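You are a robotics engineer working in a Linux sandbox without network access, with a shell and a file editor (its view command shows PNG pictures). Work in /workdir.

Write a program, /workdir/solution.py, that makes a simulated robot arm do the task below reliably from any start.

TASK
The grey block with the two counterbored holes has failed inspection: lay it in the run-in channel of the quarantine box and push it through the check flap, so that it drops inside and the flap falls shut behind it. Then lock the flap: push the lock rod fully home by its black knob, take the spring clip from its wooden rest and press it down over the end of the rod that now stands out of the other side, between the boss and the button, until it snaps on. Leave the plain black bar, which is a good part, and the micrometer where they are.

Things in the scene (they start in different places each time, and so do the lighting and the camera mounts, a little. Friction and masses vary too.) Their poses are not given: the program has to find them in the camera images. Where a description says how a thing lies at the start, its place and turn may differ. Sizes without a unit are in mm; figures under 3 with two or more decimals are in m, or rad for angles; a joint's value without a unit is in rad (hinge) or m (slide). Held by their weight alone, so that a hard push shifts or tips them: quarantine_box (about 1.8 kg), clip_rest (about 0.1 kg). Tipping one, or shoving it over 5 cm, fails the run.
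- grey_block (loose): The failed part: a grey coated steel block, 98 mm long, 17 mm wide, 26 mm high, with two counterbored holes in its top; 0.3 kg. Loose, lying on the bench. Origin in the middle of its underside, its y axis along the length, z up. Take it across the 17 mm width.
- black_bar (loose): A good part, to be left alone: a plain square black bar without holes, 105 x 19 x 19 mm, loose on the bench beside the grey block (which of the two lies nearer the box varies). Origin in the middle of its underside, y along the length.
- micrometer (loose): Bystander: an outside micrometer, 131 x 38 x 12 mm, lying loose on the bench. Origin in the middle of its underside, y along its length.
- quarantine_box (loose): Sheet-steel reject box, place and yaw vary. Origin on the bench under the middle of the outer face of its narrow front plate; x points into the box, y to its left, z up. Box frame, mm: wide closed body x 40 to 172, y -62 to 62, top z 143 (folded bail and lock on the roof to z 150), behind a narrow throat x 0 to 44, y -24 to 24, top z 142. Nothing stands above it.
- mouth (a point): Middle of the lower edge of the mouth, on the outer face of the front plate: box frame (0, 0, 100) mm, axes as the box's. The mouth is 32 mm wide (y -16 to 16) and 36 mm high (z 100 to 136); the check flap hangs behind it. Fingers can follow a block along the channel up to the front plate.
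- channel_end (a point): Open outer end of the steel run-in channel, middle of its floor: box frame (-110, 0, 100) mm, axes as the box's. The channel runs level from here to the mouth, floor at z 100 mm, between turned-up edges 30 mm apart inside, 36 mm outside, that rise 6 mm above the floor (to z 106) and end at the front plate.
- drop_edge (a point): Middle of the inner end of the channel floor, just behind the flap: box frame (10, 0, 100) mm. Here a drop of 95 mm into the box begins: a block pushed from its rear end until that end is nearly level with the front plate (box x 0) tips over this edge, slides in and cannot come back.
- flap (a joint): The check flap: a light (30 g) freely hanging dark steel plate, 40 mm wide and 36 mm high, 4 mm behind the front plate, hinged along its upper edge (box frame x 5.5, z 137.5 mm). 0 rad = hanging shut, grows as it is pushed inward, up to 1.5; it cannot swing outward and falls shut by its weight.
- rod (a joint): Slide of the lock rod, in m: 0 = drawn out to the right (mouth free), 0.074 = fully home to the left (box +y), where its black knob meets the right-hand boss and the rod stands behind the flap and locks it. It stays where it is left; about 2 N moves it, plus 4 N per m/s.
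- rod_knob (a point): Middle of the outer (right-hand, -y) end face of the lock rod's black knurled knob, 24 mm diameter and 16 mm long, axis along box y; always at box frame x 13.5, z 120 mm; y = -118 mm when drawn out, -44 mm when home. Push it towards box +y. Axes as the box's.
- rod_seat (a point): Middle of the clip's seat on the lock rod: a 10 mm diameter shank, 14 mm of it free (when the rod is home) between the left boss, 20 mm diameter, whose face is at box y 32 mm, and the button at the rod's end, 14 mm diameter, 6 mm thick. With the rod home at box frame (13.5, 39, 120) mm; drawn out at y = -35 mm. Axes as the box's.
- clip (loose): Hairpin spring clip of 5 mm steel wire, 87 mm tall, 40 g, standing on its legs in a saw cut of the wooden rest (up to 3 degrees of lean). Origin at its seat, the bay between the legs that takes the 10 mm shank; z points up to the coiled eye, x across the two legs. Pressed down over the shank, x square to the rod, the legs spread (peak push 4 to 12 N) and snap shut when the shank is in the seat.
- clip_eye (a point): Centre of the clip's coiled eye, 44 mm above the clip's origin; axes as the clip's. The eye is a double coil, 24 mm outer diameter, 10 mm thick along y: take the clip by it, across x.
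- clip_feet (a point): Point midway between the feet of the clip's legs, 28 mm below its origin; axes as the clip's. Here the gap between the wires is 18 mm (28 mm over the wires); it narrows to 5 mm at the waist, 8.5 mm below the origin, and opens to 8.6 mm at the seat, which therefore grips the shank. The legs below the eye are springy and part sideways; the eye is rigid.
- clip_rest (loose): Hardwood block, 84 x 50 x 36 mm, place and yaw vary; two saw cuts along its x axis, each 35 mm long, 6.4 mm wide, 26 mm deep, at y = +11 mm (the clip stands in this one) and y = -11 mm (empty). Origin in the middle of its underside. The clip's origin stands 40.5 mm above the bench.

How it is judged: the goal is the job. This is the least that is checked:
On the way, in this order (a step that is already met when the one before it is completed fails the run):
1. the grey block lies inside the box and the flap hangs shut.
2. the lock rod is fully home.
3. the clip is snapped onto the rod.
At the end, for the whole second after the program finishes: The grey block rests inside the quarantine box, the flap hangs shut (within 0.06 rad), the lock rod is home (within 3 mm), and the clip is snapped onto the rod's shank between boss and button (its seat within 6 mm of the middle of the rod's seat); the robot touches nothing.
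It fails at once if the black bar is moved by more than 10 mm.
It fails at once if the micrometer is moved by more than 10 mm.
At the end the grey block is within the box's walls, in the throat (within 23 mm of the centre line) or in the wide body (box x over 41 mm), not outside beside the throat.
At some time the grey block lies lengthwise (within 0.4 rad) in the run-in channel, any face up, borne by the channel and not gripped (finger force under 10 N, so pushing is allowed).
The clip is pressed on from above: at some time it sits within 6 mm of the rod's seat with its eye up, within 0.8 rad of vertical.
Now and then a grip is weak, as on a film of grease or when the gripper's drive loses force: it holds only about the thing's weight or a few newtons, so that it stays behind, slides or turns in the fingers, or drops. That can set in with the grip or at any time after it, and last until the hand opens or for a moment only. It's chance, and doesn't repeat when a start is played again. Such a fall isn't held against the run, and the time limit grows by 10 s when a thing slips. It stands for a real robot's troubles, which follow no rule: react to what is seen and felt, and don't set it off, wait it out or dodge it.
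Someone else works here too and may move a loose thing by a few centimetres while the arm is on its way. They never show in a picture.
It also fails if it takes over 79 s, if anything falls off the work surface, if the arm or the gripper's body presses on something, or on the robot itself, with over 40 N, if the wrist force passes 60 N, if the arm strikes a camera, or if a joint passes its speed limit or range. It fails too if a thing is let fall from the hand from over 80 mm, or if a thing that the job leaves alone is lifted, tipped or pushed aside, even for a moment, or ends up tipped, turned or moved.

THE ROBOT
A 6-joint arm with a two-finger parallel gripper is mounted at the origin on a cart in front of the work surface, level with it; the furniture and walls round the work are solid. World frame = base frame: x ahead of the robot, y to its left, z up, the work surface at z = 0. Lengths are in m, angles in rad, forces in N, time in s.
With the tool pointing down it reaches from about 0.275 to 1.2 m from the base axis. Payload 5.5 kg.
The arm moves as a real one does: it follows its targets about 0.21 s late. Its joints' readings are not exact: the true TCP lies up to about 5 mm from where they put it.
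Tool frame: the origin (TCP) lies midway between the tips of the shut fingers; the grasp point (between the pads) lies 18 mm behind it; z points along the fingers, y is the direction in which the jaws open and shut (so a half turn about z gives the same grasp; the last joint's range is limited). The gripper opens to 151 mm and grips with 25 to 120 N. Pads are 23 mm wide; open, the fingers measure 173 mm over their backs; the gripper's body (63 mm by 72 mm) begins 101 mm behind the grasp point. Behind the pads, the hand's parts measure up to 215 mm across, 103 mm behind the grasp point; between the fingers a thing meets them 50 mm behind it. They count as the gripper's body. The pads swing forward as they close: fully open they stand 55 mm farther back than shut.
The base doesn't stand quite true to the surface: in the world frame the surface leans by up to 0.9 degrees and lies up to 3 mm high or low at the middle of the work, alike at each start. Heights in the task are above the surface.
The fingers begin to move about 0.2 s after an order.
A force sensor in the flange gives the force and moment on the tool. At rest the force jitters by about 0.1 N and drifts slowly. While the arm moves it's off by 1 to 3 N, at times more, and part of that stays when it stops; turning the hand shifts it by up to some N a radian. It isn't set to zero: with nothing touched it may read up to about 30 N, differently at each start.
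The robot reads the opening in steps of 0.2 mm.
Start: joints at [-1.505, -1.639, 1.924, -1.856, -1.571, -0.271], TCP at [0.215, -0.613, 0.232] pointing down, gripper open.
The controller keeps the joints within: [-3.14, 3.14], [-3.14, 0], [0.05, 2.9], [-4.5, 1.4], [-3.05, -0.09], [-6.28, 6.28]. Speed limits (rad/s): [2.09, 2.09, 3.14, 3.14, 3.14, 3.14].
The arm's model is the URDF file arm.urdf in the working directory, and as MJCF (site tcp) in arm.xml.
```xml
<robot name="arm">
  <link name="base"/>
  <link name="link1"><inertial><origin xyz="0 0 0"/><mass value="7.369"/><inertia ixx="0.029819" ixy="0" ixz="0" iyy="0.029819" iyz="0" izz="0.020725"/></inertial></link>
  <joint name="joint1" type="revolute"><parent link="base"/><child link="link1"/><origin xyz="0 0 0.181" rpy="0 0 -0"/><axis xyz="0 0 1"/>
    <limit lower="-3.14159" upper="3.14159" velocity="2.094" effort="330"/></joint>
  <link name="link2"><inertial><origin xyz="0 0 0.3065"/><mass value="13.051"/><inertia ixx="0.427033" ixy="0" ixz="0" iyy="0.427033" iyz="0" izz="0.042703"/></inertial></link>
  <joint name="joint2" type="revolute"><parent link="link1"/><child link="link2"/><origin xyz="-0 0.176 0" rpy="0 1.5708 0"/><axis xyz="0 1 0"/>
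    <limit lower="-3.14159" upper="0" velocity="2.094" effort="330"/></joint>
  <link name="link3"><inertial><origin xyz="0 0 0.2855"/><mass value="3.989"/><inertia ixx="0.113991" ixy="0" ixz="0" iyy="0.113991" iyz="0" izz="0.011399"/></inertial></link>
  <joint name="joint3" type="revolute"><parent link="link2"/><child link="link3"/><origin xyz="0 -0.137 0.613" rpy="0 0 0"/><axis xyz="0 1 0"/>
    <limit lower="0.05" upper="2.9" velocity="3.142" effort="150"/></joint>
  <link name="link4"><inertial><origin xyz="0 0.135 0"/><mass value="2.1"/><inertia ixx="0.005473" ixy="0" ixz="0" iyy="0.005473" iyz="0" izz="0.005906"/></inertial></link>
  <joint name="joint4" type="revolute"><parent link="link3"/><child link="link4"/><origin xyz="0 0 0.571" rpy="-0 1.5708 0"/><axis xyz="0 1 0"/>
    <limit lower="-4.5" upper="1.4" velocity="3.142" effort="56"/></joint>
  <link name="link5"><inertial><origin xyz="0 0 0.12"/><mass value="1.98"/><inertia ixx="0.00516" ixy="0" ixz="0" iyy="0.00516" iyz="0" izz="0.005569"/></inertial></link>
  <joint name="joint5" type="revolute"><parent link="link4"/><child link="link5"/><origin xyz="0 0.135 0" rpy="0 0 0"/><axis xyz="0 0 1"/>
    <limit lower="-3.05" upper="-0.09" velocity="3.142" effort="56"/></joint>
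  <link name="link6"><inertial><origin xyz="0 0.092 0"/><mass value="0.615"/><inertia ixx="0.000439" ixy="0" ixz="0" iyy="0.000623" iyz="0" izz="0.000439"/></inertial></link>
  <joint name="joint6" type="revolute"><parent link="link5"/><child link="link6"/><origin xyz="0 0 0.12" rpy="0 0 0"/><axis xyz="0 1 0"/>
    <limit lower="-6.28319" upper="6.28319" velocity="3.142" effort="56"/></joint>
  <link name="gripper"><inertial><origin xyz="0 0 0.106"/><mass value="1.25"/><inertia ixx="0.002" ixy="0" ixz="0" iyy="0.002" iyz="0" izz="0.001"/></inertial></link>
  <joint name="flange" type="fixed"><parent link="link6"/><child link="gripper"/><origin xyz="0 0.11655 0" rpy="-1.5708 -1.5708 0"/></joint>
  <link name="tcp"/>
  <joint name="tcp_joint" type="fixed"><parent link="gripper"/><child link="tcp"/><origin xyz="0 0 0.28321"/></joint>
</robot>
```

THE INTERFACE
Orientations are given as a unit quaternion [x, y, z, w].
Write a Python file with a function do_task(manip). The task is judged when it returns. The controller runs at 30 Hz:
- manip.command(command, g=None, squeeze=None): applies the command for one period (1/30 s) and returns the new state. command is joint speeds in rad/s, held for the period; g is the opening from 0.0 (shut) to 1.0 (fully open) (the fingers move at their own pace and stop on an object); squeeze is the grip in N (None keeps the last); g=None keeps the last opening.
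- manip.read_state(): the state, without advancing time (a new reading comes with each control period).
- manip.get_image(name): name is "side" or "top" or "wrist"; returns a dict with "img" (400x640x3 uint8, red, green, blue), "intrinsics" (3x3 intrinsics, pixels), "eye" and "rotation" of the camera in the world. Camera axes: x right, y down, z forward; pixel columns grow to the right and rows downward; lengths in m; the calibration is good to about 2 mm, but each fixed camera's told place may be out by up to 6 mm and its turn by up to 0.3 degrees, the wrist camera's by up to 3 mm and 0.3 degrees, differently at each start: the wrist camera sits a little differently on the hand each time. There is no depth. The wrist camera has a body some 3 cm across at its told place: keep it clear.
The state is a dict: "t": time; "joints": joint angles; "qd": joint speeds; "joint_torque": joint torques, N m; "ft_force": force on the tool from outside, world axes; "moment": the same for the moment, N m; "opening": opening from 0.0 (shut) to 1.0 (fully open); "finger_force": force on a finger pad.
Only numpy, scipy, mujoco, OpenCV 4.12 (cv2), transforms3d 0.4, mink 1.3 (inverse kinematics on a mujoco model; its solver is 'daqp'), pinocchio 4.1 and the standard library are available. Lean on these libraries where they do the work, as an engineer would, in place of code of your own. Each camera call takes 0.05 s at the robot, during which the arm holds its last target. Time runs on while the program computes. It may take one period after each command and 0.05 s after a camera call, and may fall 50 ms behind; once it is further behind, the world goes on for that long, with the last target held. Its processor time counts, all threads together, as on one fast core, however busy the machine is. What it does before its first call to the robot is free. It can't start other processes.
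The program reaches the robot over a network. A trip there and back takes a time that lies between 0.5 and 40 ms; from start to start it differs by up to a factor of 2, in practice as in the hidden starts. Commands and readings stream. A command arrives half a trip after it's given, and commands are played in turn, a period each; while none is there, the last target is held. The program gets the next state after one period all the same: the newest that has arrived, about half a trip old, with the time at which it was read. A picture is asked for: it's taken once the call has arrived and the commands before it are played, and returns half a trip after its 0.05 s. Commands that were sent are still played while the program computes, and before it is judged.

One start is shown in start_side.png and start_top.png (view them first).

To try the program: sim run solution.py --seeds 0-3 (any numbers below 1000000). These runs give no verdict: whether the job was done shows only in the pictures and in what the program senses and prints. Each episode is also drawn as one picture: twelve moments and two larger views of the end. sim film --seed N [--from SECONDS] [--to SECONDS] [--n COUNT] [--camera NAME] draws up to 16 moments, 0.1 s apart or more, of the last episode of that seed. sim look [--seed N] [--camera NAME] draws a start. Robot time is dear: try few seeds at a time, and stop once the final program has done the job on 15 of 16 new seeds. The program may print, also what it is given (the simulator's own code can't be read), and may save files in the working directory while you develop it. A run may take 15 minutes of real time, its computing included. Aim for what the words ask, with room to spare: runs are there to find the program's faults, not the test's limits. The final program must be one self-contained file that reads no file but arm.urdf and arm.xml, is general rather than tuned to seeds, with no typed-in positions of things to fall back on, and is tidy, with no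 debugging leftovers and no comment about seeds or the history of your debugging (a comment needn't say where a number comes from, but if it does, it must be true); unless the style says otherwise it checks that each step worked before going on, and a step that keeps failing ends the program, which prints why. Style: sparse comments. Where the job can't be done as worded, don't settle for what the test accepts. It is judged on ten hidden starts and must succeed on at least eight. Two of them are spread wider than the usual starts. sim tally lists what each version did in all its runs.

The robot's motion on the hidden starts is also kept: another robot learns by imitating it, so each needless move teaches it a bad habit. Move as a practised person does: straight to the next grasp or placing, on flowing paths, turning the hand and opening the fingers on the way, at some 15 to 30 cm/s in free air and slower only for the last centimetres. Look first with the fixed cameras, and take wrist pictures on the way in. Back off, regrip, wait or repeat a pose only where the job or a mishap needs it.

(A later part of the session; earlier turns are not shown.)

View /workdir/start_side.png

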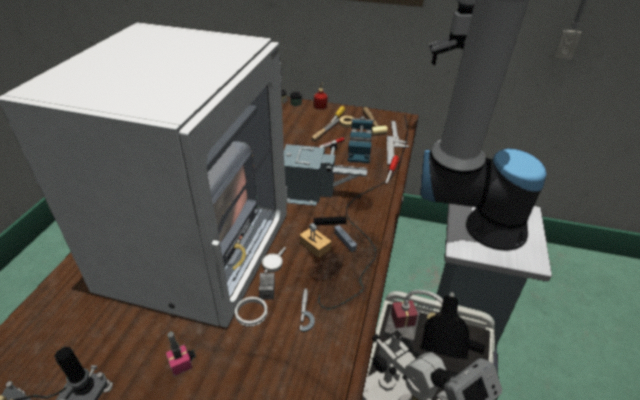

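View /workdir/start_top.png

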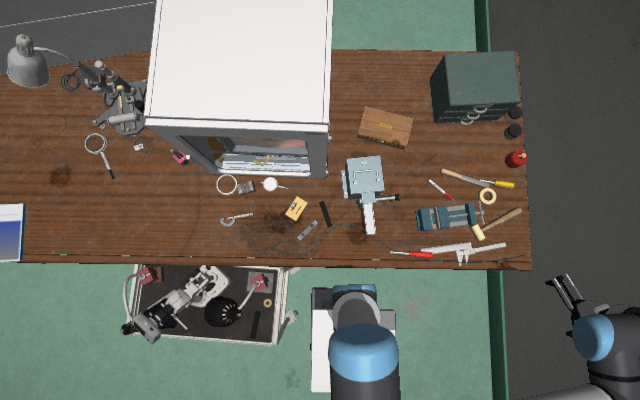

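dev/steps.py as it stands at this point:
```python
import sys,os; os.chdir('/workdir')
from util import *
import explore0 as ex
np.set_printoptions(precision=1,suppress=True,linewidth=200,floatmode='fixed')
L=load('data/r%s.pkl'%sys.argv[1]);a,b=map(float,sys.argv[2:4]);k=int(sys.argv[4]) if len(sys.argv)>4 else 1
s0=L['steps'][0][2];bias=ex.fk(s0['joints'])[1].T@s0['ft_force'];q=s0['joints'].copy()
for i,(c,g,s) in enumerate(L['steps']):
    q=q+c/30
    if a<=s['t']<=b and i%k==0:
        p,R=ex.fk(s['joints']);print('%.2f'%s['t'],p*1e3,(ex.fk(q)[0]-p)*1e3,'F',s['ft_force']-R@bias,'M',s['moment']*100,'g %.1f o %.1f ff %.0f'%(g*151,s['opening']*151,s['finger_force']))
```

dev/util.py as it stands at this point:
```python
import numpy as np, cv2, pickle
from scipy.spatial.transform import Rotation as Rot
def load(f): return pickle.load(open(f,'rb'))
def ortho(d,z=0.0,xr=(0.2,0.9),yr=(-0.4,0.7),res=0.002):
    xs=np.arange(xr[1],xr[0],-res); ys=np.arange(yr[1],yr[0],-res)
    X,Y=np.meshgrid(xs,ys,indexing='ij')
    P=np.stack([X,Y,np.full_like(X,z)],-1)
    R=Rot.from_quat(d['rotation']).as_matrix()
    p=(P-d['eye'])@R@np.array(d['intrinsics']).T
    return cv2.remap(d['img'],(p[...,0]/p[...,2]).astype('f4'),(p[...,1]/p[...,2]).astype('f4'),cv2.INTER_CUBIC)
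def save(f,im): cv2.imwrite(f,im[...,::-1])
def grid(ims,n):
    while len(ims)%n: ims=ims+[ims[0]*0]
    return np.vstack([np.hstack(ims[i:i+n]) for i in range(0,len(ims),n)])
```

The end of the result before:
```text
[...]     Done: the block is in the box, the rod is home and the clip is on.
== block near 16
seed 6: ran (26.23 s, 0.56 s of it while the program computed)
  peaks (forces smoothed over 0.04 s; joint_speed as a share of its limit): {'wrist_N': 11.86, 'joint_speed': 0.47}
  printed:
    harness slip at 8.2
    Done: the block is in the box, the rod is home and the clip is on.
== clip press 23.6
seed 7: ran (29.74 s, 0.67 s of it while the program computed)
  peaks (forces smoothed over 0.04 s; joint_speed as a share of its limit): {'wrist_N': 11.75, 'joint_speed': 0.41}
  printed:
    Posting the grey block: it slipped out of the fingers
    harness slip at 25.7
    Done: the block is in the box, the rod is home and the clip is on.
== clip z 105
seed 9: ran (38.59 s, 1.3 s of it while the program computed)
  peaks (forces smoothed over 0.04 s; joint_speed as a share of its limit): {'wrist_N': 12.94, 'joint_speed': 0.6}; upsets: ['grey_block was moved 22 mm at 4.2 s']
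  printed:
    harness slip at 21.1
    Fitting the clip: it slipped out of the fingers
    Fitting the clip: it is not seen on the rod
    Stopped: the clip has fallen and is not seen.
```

```bash
cd /workdir/dev; python3 show.py 7 q >/dev/null; cp ../pics/b.png ../pics/c.png; python3 steps.py 7 5.8 7.4 2; python3 steps.py 7 25.6 27.6 4; python3 show.py 4 q >/dev/null;  cp ../pics/b.png ../pics/d.png; python3 show.py 9 a 15,16,17,18,19,20,21,22,23,24,25,26 | awk '$2>21' | grep -v "steel 11" | head -70
```

View /workdir/pics/d.png

View /workdir/pics/a.png

View /workdir/pics/b.png

```text
5.83 [525.8   5.4   8.0] [-0.4  0.1  1.2] F [ 0.5 -7.1  8.8] M [ 30.9 106.5   7.9] g 0.0 o 15.0 ff 35
5.89 [525.7   5.4   8.2] [-0.3  0.1  4.9] F [ 4.0 -8.3 -2.8] M [-21.3 -12.8   8.5] g 0.0 o 14.0 ff 45
5.96 [525.3   5.5   9.1] [ 0.2 -0.1 10.1] F [ 2.7 -8.8 -3.2] M [-20.3  -2.5   7.4] g 0.0 o 13.6 ff 50
6.03 [525.1   5.6  11.6] [ 0.3 -0.1 16.0] F [ 3.4 -9.0 -2.0] M [-32.2   2.5   7.8] g 0.0 o 16.1 ff 14
6.09 [525.1   5.5  15.9] [ 0.2 -0.6 21.7] F [ 2.9 -9.1 -2.3] M [-21.7   2.3   7.4] g 0.0 o 16.5 ff 9
6.16 [525.2   5.4  22.2] [-0.6 -3.0 25.7] F [ 3.8 -7.5 -1.7] M [13.0 -1.0  7.4] g 0.0 o 16.5 ff 7
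6.22 [525.2   4.7  30.0] [-1.7 -6.8 28.3] F [ 2.6 -8.0 -0.5] M [-11.6  -0.8   8.1] g 0.0 o 7.7 ff 0
6.29 [524.9   3.0  38.8] [-2.5 -9.3 27.6] F [ 1.3 -7.8  0.8] M [-9.3  1.6  7.1] g 1.0 o 0.2 ff 0
6.36 [524.4   0.1  48.1] [-2.6 -8.8 24.5] F [ 2.4 -7.7  0.9] M [-18.2   0.9   7.0] g 1.0 o 0.0 ff 0
6.42 [523.7  -2.9  56.5] [-2.2 -6.7 22.3] F [ 3.5 -8.3  0.5] M [-21.7   0.5   7.6] g 1.0 o 0.0 ff 0
6.49 [523.1  -5.4  64.2] [-1.2 -3.0 21.0] F [ 3.1 -7.8  0.8] M [-25.7   3.0   7.8] g 1.0 o 1.0 ff 0
6.56 [522.6  -6.9  71.2] [ 0.1  1.7 19.8] F [ 3.0 -8.7  0.1] M [-29.1   3.9   7.7] g 1.0 o 1.0 ff 0
6.62 [522.5  -7.0  78.0] [ 0.2  1.8 21.2] F [  4.1 -10.0   0.6] M [-23.3   0.6   8.5] g 60.0 o 1.0 ff 0
6.69 [522.6  -6.5  84.7] [ 0.1  1.3 20.0] F [ 3.5 -8.0 -1.2] M [-16.3  -0.3   6.9] g 60.0 o 1.0 ff 0
6.76 [522.7  -6.0  91.4] [-0.0  0.9 16.4] F [  3.4 -10.1  -0.2] M [-19.2   0.5   7.8] g 60.0 o 1.0 ff 0
6.83 [522.9  -5.7  97.4] [-0.2  0.6 11.1] F [ 3.2 -9.4  0.4] M [-18.7   1.1   8.6] g 60.0 o 10.0 ff 0
6.89 [522.9  -5.5 101.8] [-0.2  0.4  6.7] F [ 3.8 -8.7 -0.1] M [-19.3   0.3   8.5] g 60.0 o 20.7 ff 0
6.96 [522.9  -5.4 104.7] [-0.2  0.2  3.8] F [  2.2 -10.0   0.6] M [-19.9   2.2   8.6] g 60.0 o 31.3 ff 0
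7.17 [522.8  -5.2 107.9] [ 0.1  0.6 -1.1] F [ 3.1 -8.9 -0.1] M [-20.0   2.1   8.3] g 31.0 o 60.0 ff 0
7.23 [522.8  -5.1 107.9] [ 0.3  1.9 -5.0] F [ 2.6 -8.8  0.5] M [-21.3   3.0   8.5] g 31.0 o 60.0 ff 0
7.30 [523.0  -4.6 106.8] [  0.7   3.6 -10.2] F [ 3.7 -8.8  1.2] M [-22.8   1.3   7.4] g 31.0 o 60.0 ff 0
25.62 [ 576.6 -115.3  200.2] [-0.4 -3.5 -9.1] F [ 2.4 -2.3 -0.1] M [-25.3  -4.5  -2.4] g 0.0 o 19.1 ff 62
25.76 [ 576.4 -117.7  194.2] [-0.1 -0.9 -9.9] F [ 1.7 -1.9 -0.3] M [-19.0  -4.8  -2.9] g 23.6 o 19.1 ff 62
25.89 [ 576.3 -118.3  187.7] [ 0.0 -0.2 -9.4] F [ 2.7 -1.1 -1.1] M [-14.1  -5.6  -2.5] g 23.6 o 19.1 ff 62
26.02 [ 576.3 -118.4  181.6] [ 0.1  0.0 -7.5] F [ 2.2 -1.1 -1.3] M [-13.6  -5.6  -2.0] g 23.6 o 23.6 ff 3
26.16 [ 576.3 -118.4  176.7] [ 0.1  0.0 -5.3] F [ 1.6 -1.7 -0.7] M [-11.4  -3.3  -2.6] g 23.6 o 23.6 ff 3
26.29 [ 576.3 -118.3  173.1] [ 0.1 -0.0 -4.4] F [ 1.3 -1.6 -1.0] M [-12.5  -4.3  -2.8] g 23.6 o 23.6 ff 3
26.43 [ 576.3 -118.3  170.2] [ 0.0 -0.0 -4.1] F [ 2.1 -1.1 -0.5] M [-12.1  -5.5  -2.0] g 23.6 o 23.6 ff 3
26.56 [ 576.3 -118.4  167.5] [-0.0  0.0 -4.1] F [ 2.6 -1.4  0.3] M [-10.9   0.5  -2.4] g 23.6 o 23.6 ff 3
26.69 [ 576.4 -118.4  165.0] [-0.1  0.1 -4.2] F [ 2.7 -1.4  2.0] M [-10.2   9.5  -1.9] g 23.6 o 23.6 ff 4
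26.82 [ 576.6 -118.5  162.5] [-0.2  0.2 -4.4] F [ 2.0 -0.5  3.1] M [-8.3 21.0 -1.3] g 23.6 o 23.6 ff 4
26.96 [ 576.4 -118.4  159.7] [-0.1  0.1 -4.2] F [ 1.9 -2.2 -0.0] M [-12.5   6.7  -2.2] g 23.6 o 23.6 ff 3
27.09 [ 576.3 -118.3  156.8] [ 0.1 -0.0 -3.1] F [ 2.3 -1.8 -0.8] M [-13.0  -7.0  -2.2] g 23.6 o 23.6 ff 3
27.23 [ 576.3 -118.3  154.8] [ 0.1 -0.0 -1.6] F [ 2.9 -1.9 -0.9] M [-13.6  -8.5  -2.1] g 23.6 o 23.6 ff 3
27.36 [ 576.3 -118.3  153.7] [ 0.1 -0.0 -0.5] F [ 2.1 -1.8 -0.5] M [-13.7  -6.5  -2.3] g 30.0 o 23.6 ff 3
27.49 [ 576.3 -118.3  153.4] [ 0.0 -0.0 -0.2] F [ 2.3 -1.6 -0.3] M [-12.7  -3.3  -2.4] g 30.0 o 23.6 ff 3
15 22.4 steel 9 0.92 48 [457.8 358.1   1.7] [ 3.  -0.   0.1] 
15 22.4 steel 9 0.50 22 [442.6 447.7   1.1] [111.4  -0.   -0. ] 
15 22.4 steel 9 0.37 45 [465.3 488.5   1.4] [ 8.9 -0.  -0. ] 
15 22.4 steel 9 0.22 23 [441.4 468.7   1.2] [72.2 -0.  -0. ] 
16 23.1 steel 9 0.93 114 [456.8 356.8   4.6] [2.7 0.  0.1] 
17 23.8 steel 9 0.95 124 [456.3 355.2   1.7] [ 2.9 -0.   0.1] 
18 24.2 steel 9 0.81 112 [456.5 354.7   1.6] [ 2.9 -0.1 -0. ] 
19 29.9 steel 9 0.92 49 [534.4  85.  258.5] [26.  -0.1 -9.5] inhand [ 8.   0.1 -6.7] [ 90.2  -0.1 137.4]
20 30.2 steel 9 0.90 55 [597.   51.2 231.3] [ 9.7  0.1 -1.7] inhand [ 7.9  0.2 -6.4] [ 90.2  -0.1 137.4]
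21 30.4 steel 9 0.94 59 [607.   37.1 225.3] [ 6.3  0.2 -0.6] inhand [ 7.8  0.3 -6.2] [ 90.4   0.  137.3]
22 30.6 steel 9 0.94 59 [614.1  12.7 219.4] [4.1 0.2 0.1] inhand [ 7.8  0.3 -6.1] [ 90.5   0.1 137.3]
23 33.4 steel 5 0.35 33 [618.2  -4.3 117.7] [6.4 4.3 7. ] 
23 33.4 steel 5 0.13 34 [618.3  -3.8 118.2] [  5.2 -15.6   9.2] 
23 33.4 steel 5 0.11 57 [617.9   0.2 118.9] [ 4.4 -7.1 -2.1] 
23 33.4 steel 5 0.11 41 [619.   -2.9 117.7] [  5.8 -30.    0.7] 
23 33.4 steel 5 0.37 37 [617.9  -3.2 117.8] [4.6 5.8 7.9] 
23 33.4 steel 5 0.27 40 [618.   -2.3 118.6] [ 6.9 10.3 -1.9] 
24 34.1 steel 5 0.33 29 [618.1  -3.3 117.5] [6.2 3.6 4.8] 
24 34.1 steel 5 0.14 31 [618.2  -3.4 117.8] [  5.4 -13.4   6.7] 
24 34.1 steel 5 0.10 44 [618.5  -2.6 117.3] [  5.4 -28.2   1.9] 
24 34.1 steel 5 0.07 52 [618.3  -1.5 117.5] [  5.4 -29.7  -0.3] 
24 34.1 steel 5 0.38 28 [618.   -3.1 117.4] [5.1 4.4 4.7] 
24 34.1 steel 5 0.15 29 [617.9  -2.6 117.4] [ 6.8 26.8  2.3] 
24 34.1 steel 9 0.30 50 [525.4  81.2   1.2] [100.2  -0.   -0. ] 
24 34.1 steel 9 0.35 45 [505.3  78.7   1.3] [97.4 -0.   0. ] 
24 34.1 steel 9 0.28 50 [527.4  73.7   1.2] [115.8   0.    0. ] 
24 34.1 steel 9 0.57 17 [483.7  44.1   1.2] [-152.5   -0.     0. ] 
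24 34.1 steel 9 0.00 11 [450.6 459.2  37.2] [40.  0.  0.] 
24 34.1 steel 9 0.00 0 [468.1 466.2  37.2] [8. 0. 0.] 
24 34.1 steel 9 0.00 13 [422.6 448.7  37.2] [-16.   0.   0.] 
24 34.1 steel 9 0.00 0 [443.6 427.7  37.2] [-72.   0.   0.] 
25 35.5 steel 9 0.29 20 [649.9 -13.9   1.1] [23.7 -0.  -0. ] 
25 35.5 steel 9 0.20 21 [664.7  15.9   1.2] [101.7  -0.    0. ] 
25 35.5 steel 9 0.40 16 [642.5 -22.5   1.2] [ 5.5  0.  -0. ] 
25 35.5 steel 9 0.33 11 [494.5  86.8   1.2] [145.6   0.   -0. ] 
25 35.5 steel 9 0.00 0 [408.6 413.7  37.2] [0. 0. 0.] 
25 35.5 steel 9 0.00 0 [426.1 413.7  37.2] [0. 0. 0.] 
25 35.5 steel 9 0.00 0 [443.6 413.7  37.2] [0. 0. 0.] 
25 35.5 steel 9 0.00 0 [461.1 413.7  37.2] [0. 0. 0.] 
26 36.3 steel 9 0.19 99 [528.4  80.    1.2] [100.5  -0.   -0. ] 
26 36.3 steel 9 0.23 116 [503.9  75.1   1.3] [-80.7   0.   -0. ] 
26 36.3 steel 9 0.25 92 [549.7  83.    1.2] [-83.3   0.   -0. ] 
26 36.3 steel 9 0.28 25 [532.3 101.4   1.2] [57.5 -0.  -0. ] 
26 36.3 steel 9 0.00 0 [408.6 413.7  37.2] [0. 0. 0.] 
26 36.3 steel 9 0.00 0 [426.1 413.7  37.2] [0. 0. 0.] 
26 36.3 steel 9 0.00 0 [443.6 413.7  37.2] [0. 0. 0.] 
26 36.3 steel 9 0.00 0 [461.1 413.7  37.2] [0. 0. 0.] 
27 37.0 steel 9 0.31 85 [528.2  78.5   1.2] [103.9  -0.   -0. ] 
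27 37.0 steel 9 0.32 88 [503.8  74.2   1.2] [-82.   0.  -0.] 
27 37.0 steel 9 0.30 83 [545.4  81.7   1.1] [-83.7   0.   -0. ] 
27 37.0 steel 9 0.23 91 [495.   72.9   1.1] [103.5  -0.    0. ] 
27 37.0 steel 9 0.00 0 [408.6 413.7  37.2] [0. 0. 0.] 
27 37.0 steel 9 0.00 0 [426.1 413.7  37.2] [0. 0. 0.] 
27 37.0 steel 9 0.00 0 [443.6 413.7  37.2] [0. 0. 0.] 
27 37.0 steel 9 0.00 0 [461.1 413.7  37.2] [0. 0. 0.]
```

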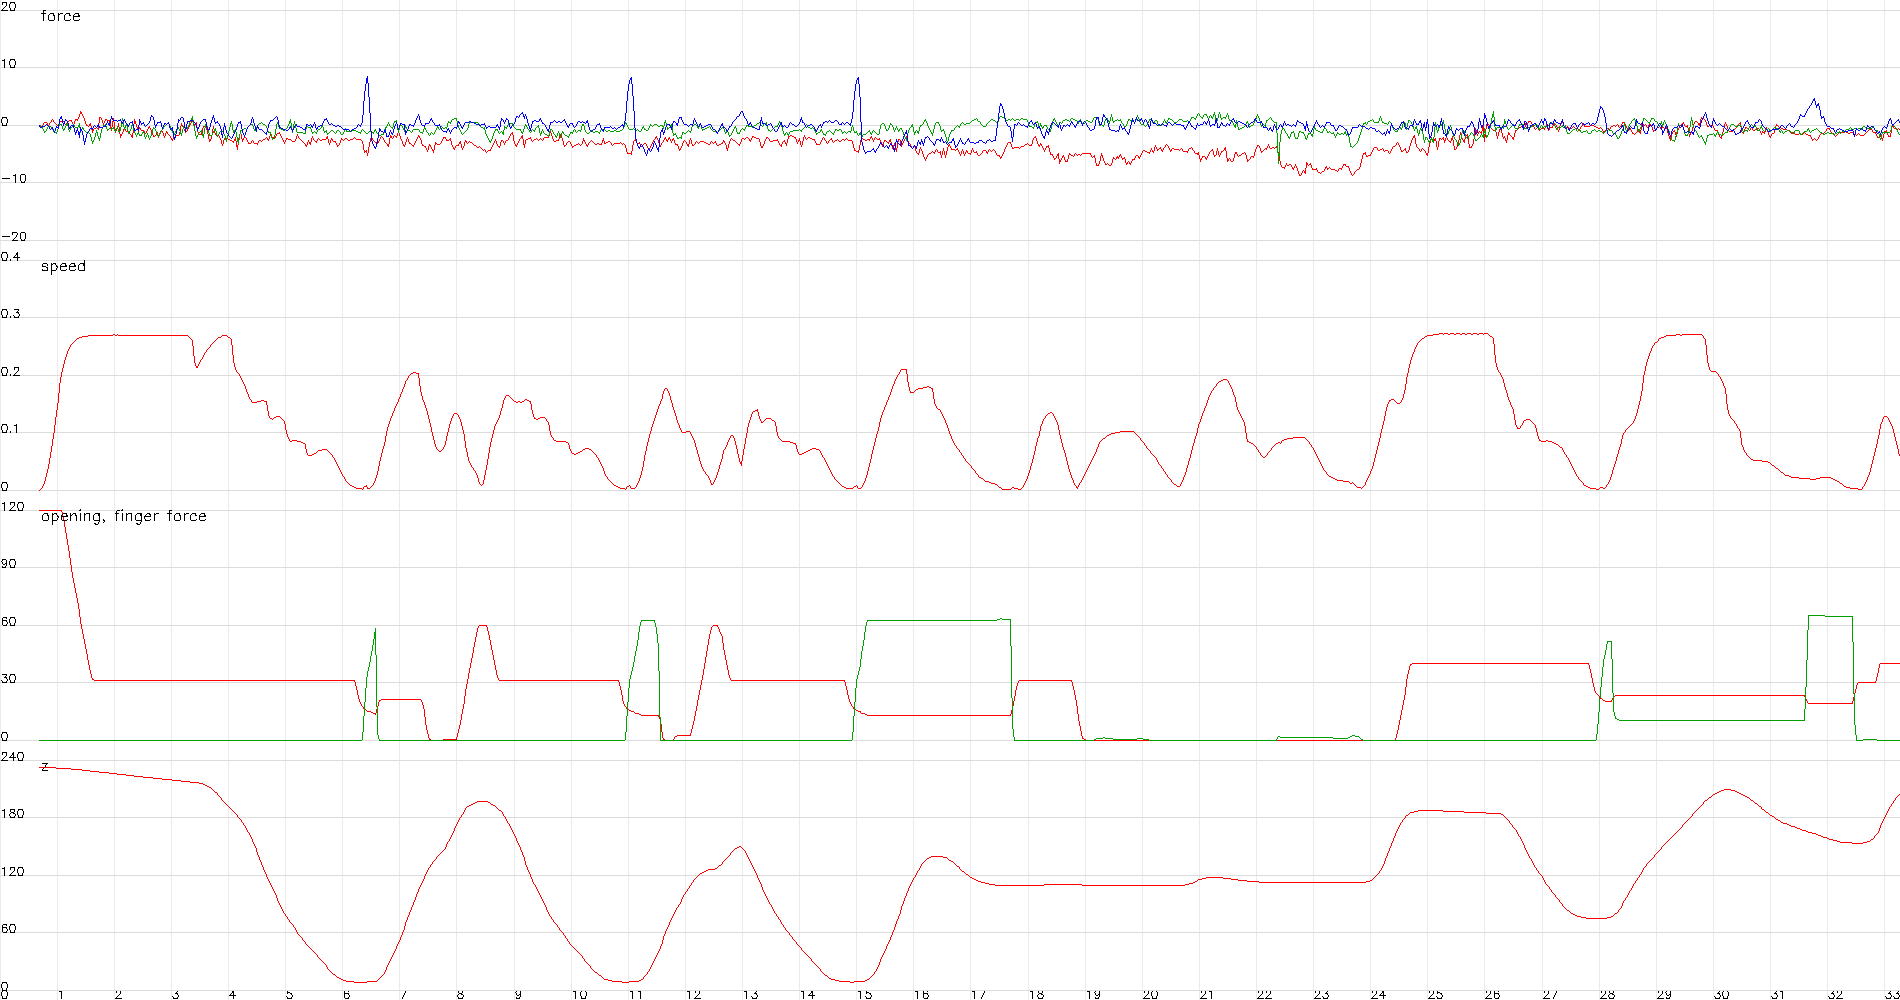

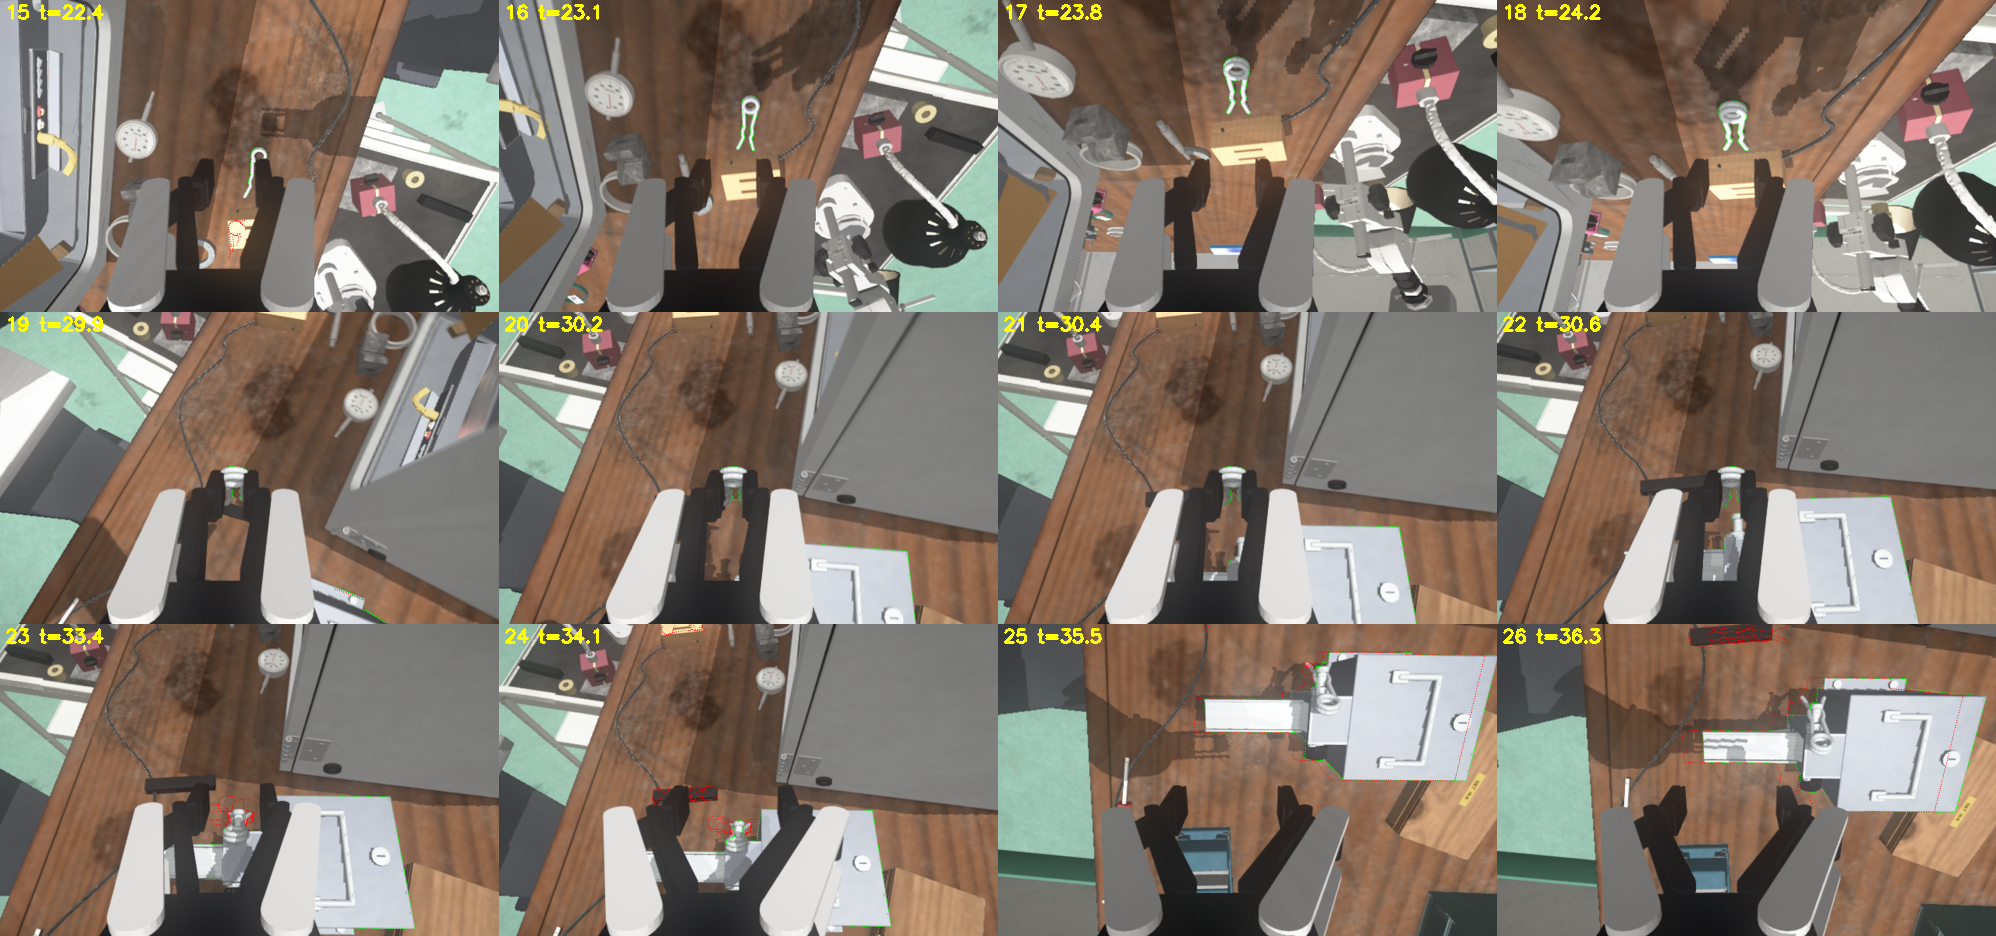

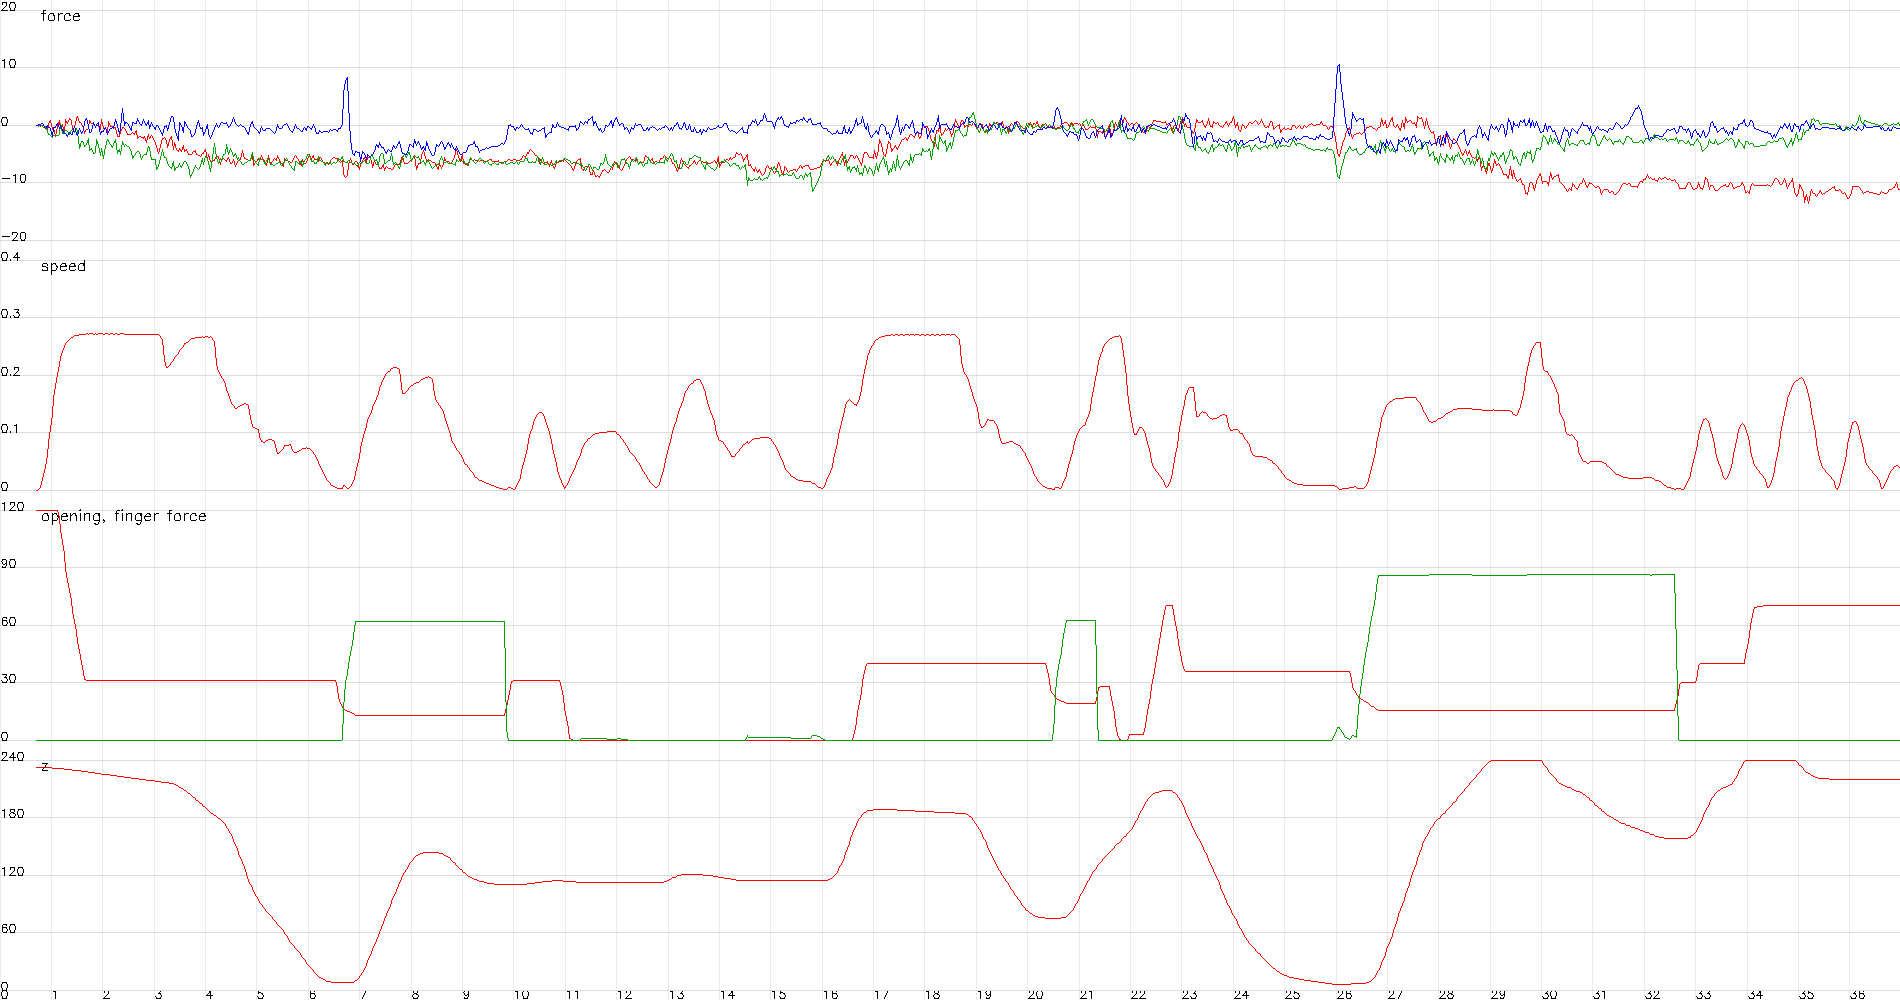

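```bash
cd /workdir; sim film --seed 9 --from 31.4 --to 33.4 --n 9 --camera wrist; cd dev; python3 steps.py 9 31.4 33.2 2; python3 show.py 9 zq 21,22,23,24 >/dev/null; python3 -c "
from util import *
L=load('../data/r9.pkl');save('../pics/c.png',np.hstack([cv2.resize(L['pics'][i][2]['img'][y:y+160,x:x+160],None,fx=4,fy=4,interpolation=cv2.INTER_CUBIC) for i,x,y in ((23,230,190),(25,340,20),(26,340,60))]))"
```

View /workdir/pics/part_2_9.png

View /workdir/pics/c.png

```text
picture: /workdir/pics/part_2_9.png
31.43 [618.4  -5.2 177.6] [-0.0  0.0 -5.1] F [-12.2  -2.9  -0.1] M [-226.9  -23.9  -14.5] g 0.0 o 15.2 ff 86
31.49 [618.4  -5.2 175.8] [-0.0  0.0 -4.7] F [-11.6  -2.9   0.0] M [-223.8  -28.4  -17.5] g 0.0 o 15.2 ff 86
31.56 [618.5  -5.2 174.2] [-0.1  0.0 -4.4] F [-10.5  -3.1  -0.6] M [-213.3  -45.5  -31.4] g 0.0 o 15.2 ff 86
31.62 [618.5  -5.2 172.7] [-0.1  0.0 -4.3] F [-10.1  -2.5   0.0] M [-198.3  -53.2  -37.6] g 0.0 o 15.2 ff 86
31.69 [618.5  -5.2 171.3] [-0.2  0.0 -4.3] F [-10.2  -2.0   0.3] M [-175.1  -50.2  -37.5] g 0.0 o 15.2 ff 86
31.76 [618.6  -5.2 170.0] [-0.2  0.0 -4.3] F [-10.8  -2.4   1.4] M [-150.4  -45.4  -37.0] g 0.0 o 15.2 ff 86
31.82 [618.6  -5.2 168.7] [-0.2  0.0 -4.3] F [-10.7  -3.1   2.8] M [-113.8  -38.9  -35.0] g 0.0 o 15.2 ff 86
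31.89 [618.6  -5.2 167.4] [-0.3  0.0 -4.4] F [-10.6  -3.0   3.4] M [-102.5  -33.7  -31.7] g 0.0 o 15.2 ff 87
31.96 [618.6  -5.2 166.0] [-0.3  0.1 -4.3] F [-9.9 -2.9  1.6] M [-141.9  -43.0  -35.3] g 0.0 o 15.2 ff 86
32.02 [618.5  -5.2 164.6] [-0.2  0.1 -4.3] F [-9.5 -2.4 -0.9] M [-194.7  -57.6  -40.7] g 0.0 o 15.2 ff 86
32.09 [618.5  -5.2 163.2] [-0.2  0.1 -4.0] F [-9.2 -2.6 -2.6] M [-234.6  -70.0  -47.1] g 0.0 o 15.2 ff 86
32.16 [618.4  -5.2 161.8] [-0.1  0.1 -3.4] F [-9.5 -2.3 -2.3] M [-238.5  -73.7  -50.8] g 0.0 o 15.2 ff 86
32.23 [618.4  -5.2 160.6] [-0.1  0.0 -2.8] F [-9.7 -2.2 -1.9] M [-229.2  -73.6  -52.6] g 0.0 o 15.2 ff 86
32.29 [618.4  -5.2 159.6] [-0.1  0.0 -2.0] F [-9.2 -2.5 -1.9] M [-228.0  -75.8  -53.5] g 0.0 o 15.2 ff 86
32.36 [618.4  -5.2 158.8] [-0.1  0.0 -1.3] F [-9.4 -2.6 -2.0] M [-220.9  -76.5  -55.3] g 0.0 o 15.2 ff 86
32.42 [618.4  -5.2 158.3] [-0.1  0.0 -0.8] F [-9.4 -2.6 -1.1] M [-214.4  -75.0  -54.9] g 30.0 o 15.2 ff 86
32.49 [618.4  -5.2 158.0] [-0.2  0.0 -0.5] F [-9.4 -2.6 -1.0] M [-210.6  -73.8  -54.2] g 30.0 o 15.2 ff 86
32.56 [618.4  -5.2 157.9] [-0.2  0.0 -0.3] F [-9.7 -2.6 -0.6] M [-206.8  -73.0  -53.9] g 30.0 o 15.2 ff 86
32.62 [618.4  -5.2 157.7] [-0.1  0.0 -0.2] F [-9.9 -2.2 -1.5] M [-226.4  -72.0  -51.9] g 30.0 o 19.3 ff 49
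32.69 [618.3  -5.2 157.6] [-0.0  0.0  0.4] F [-11.1  -2.7  -0.3] M [-213.0  -22.7  -12.2] g 30.0 o 29.1 ff 0
32.76 [618.3  -5.1 157.7] [ 0.0 -0.0  2.4] F [-11.1  -2.9  -0.8] M [-215.7  -24.7  -13.2] g 30.0 o 30.1 ff 0
32.83 [618.2  -5.1 158.2] [ 0.1 -0.1  6.0] F [-10.7  -3.3  -1.3] M [-217.3  -25.0  -12.8] g 40.0 o 30.1 ff 0
32.89 [618.2  -5.1 159.6] [ 0.2 -0.1 11.1] F [-10.1  -3.6  -1.4] M [-220.0  -25.6  -11.5] g 40.0 o 30.1 ff 0
32.96 [618.2  -5.1 162.5] [ 0.3 -0.2 17.3] F [-11.2  -3.6  -1.2] M [-223.2  -26.4  -13.4] g 40.0 o 30.1 ff 0
33.02 [618.2  -5.1 167.2] [ 0.3 -0.2 22.9] F [-10.9  -2.3  -1.7] M [-222.7  -24.8  -12.2] g 40.0 o 33.7 ff 0
33.09 [618.4  -5.2 173.9] [ 0.3 -0.2 25.6] F [-11.1  -3.2  -2.1] M [-219.5  -25.0  -12.4] g 40.0 o 39.8 ff 0
33.16 [618.5  -5.3 181.9] [ 0.2 -0.1 24.6] F [-10.8  -4.4  -1.0] M [-212.9  -25.4  -12.3] g 40.0 o 40.0 ff 0
```

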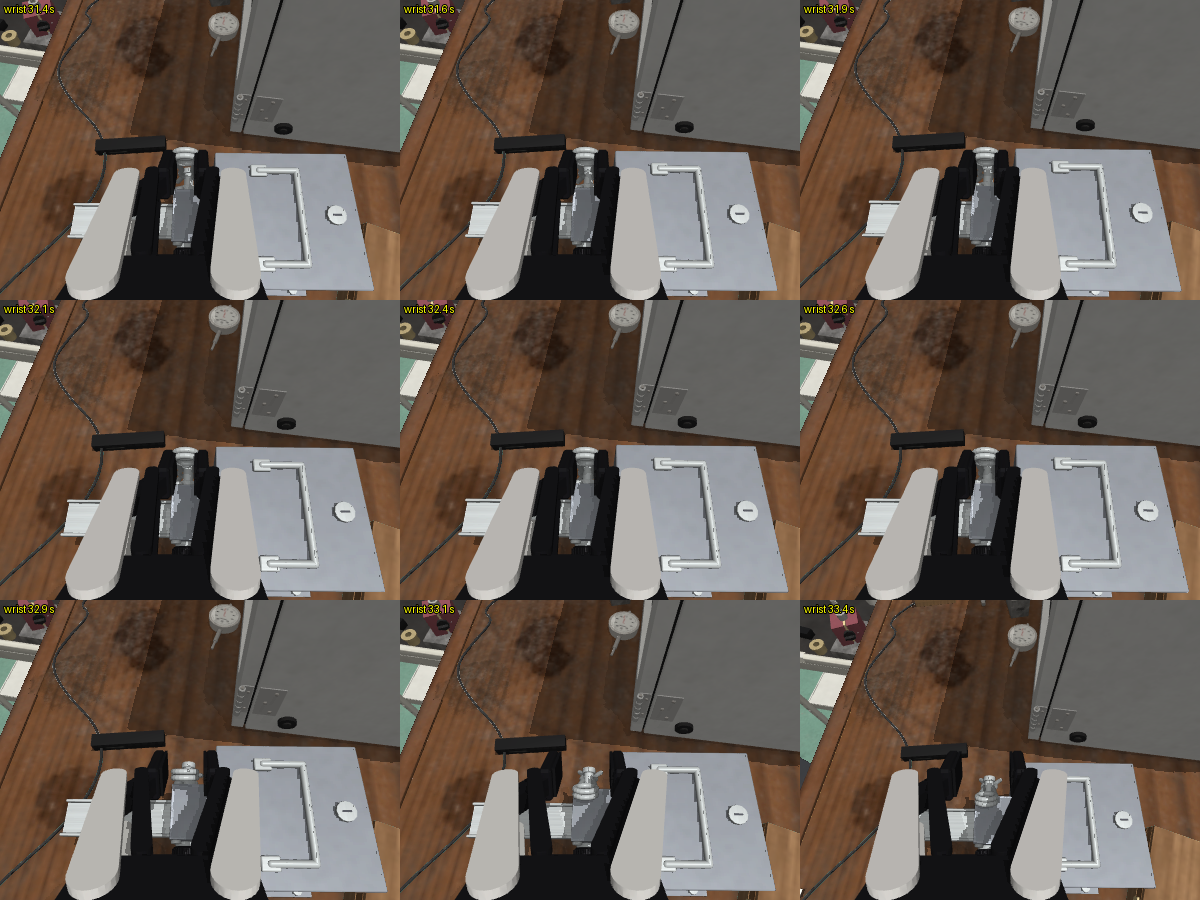

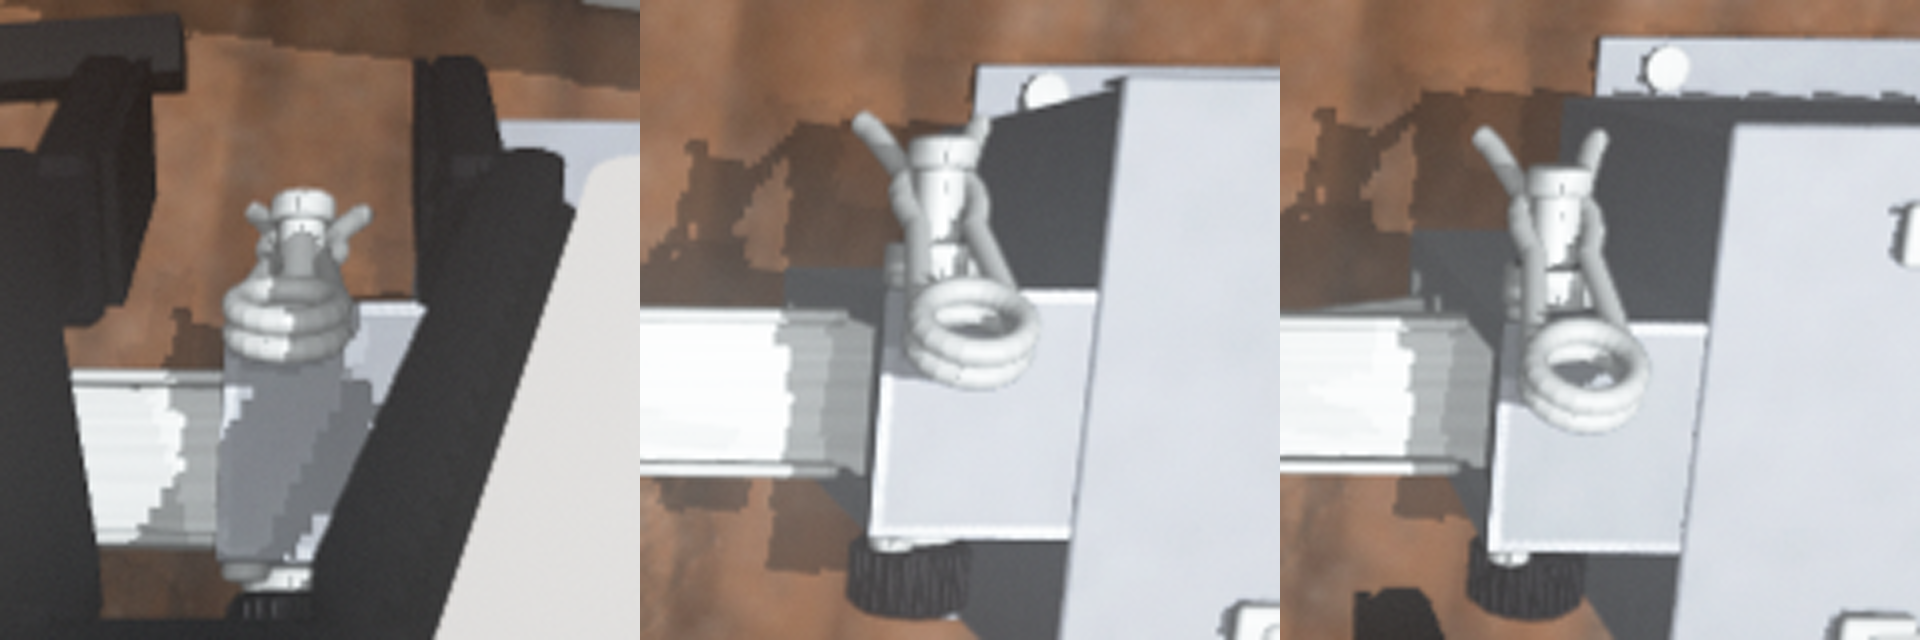

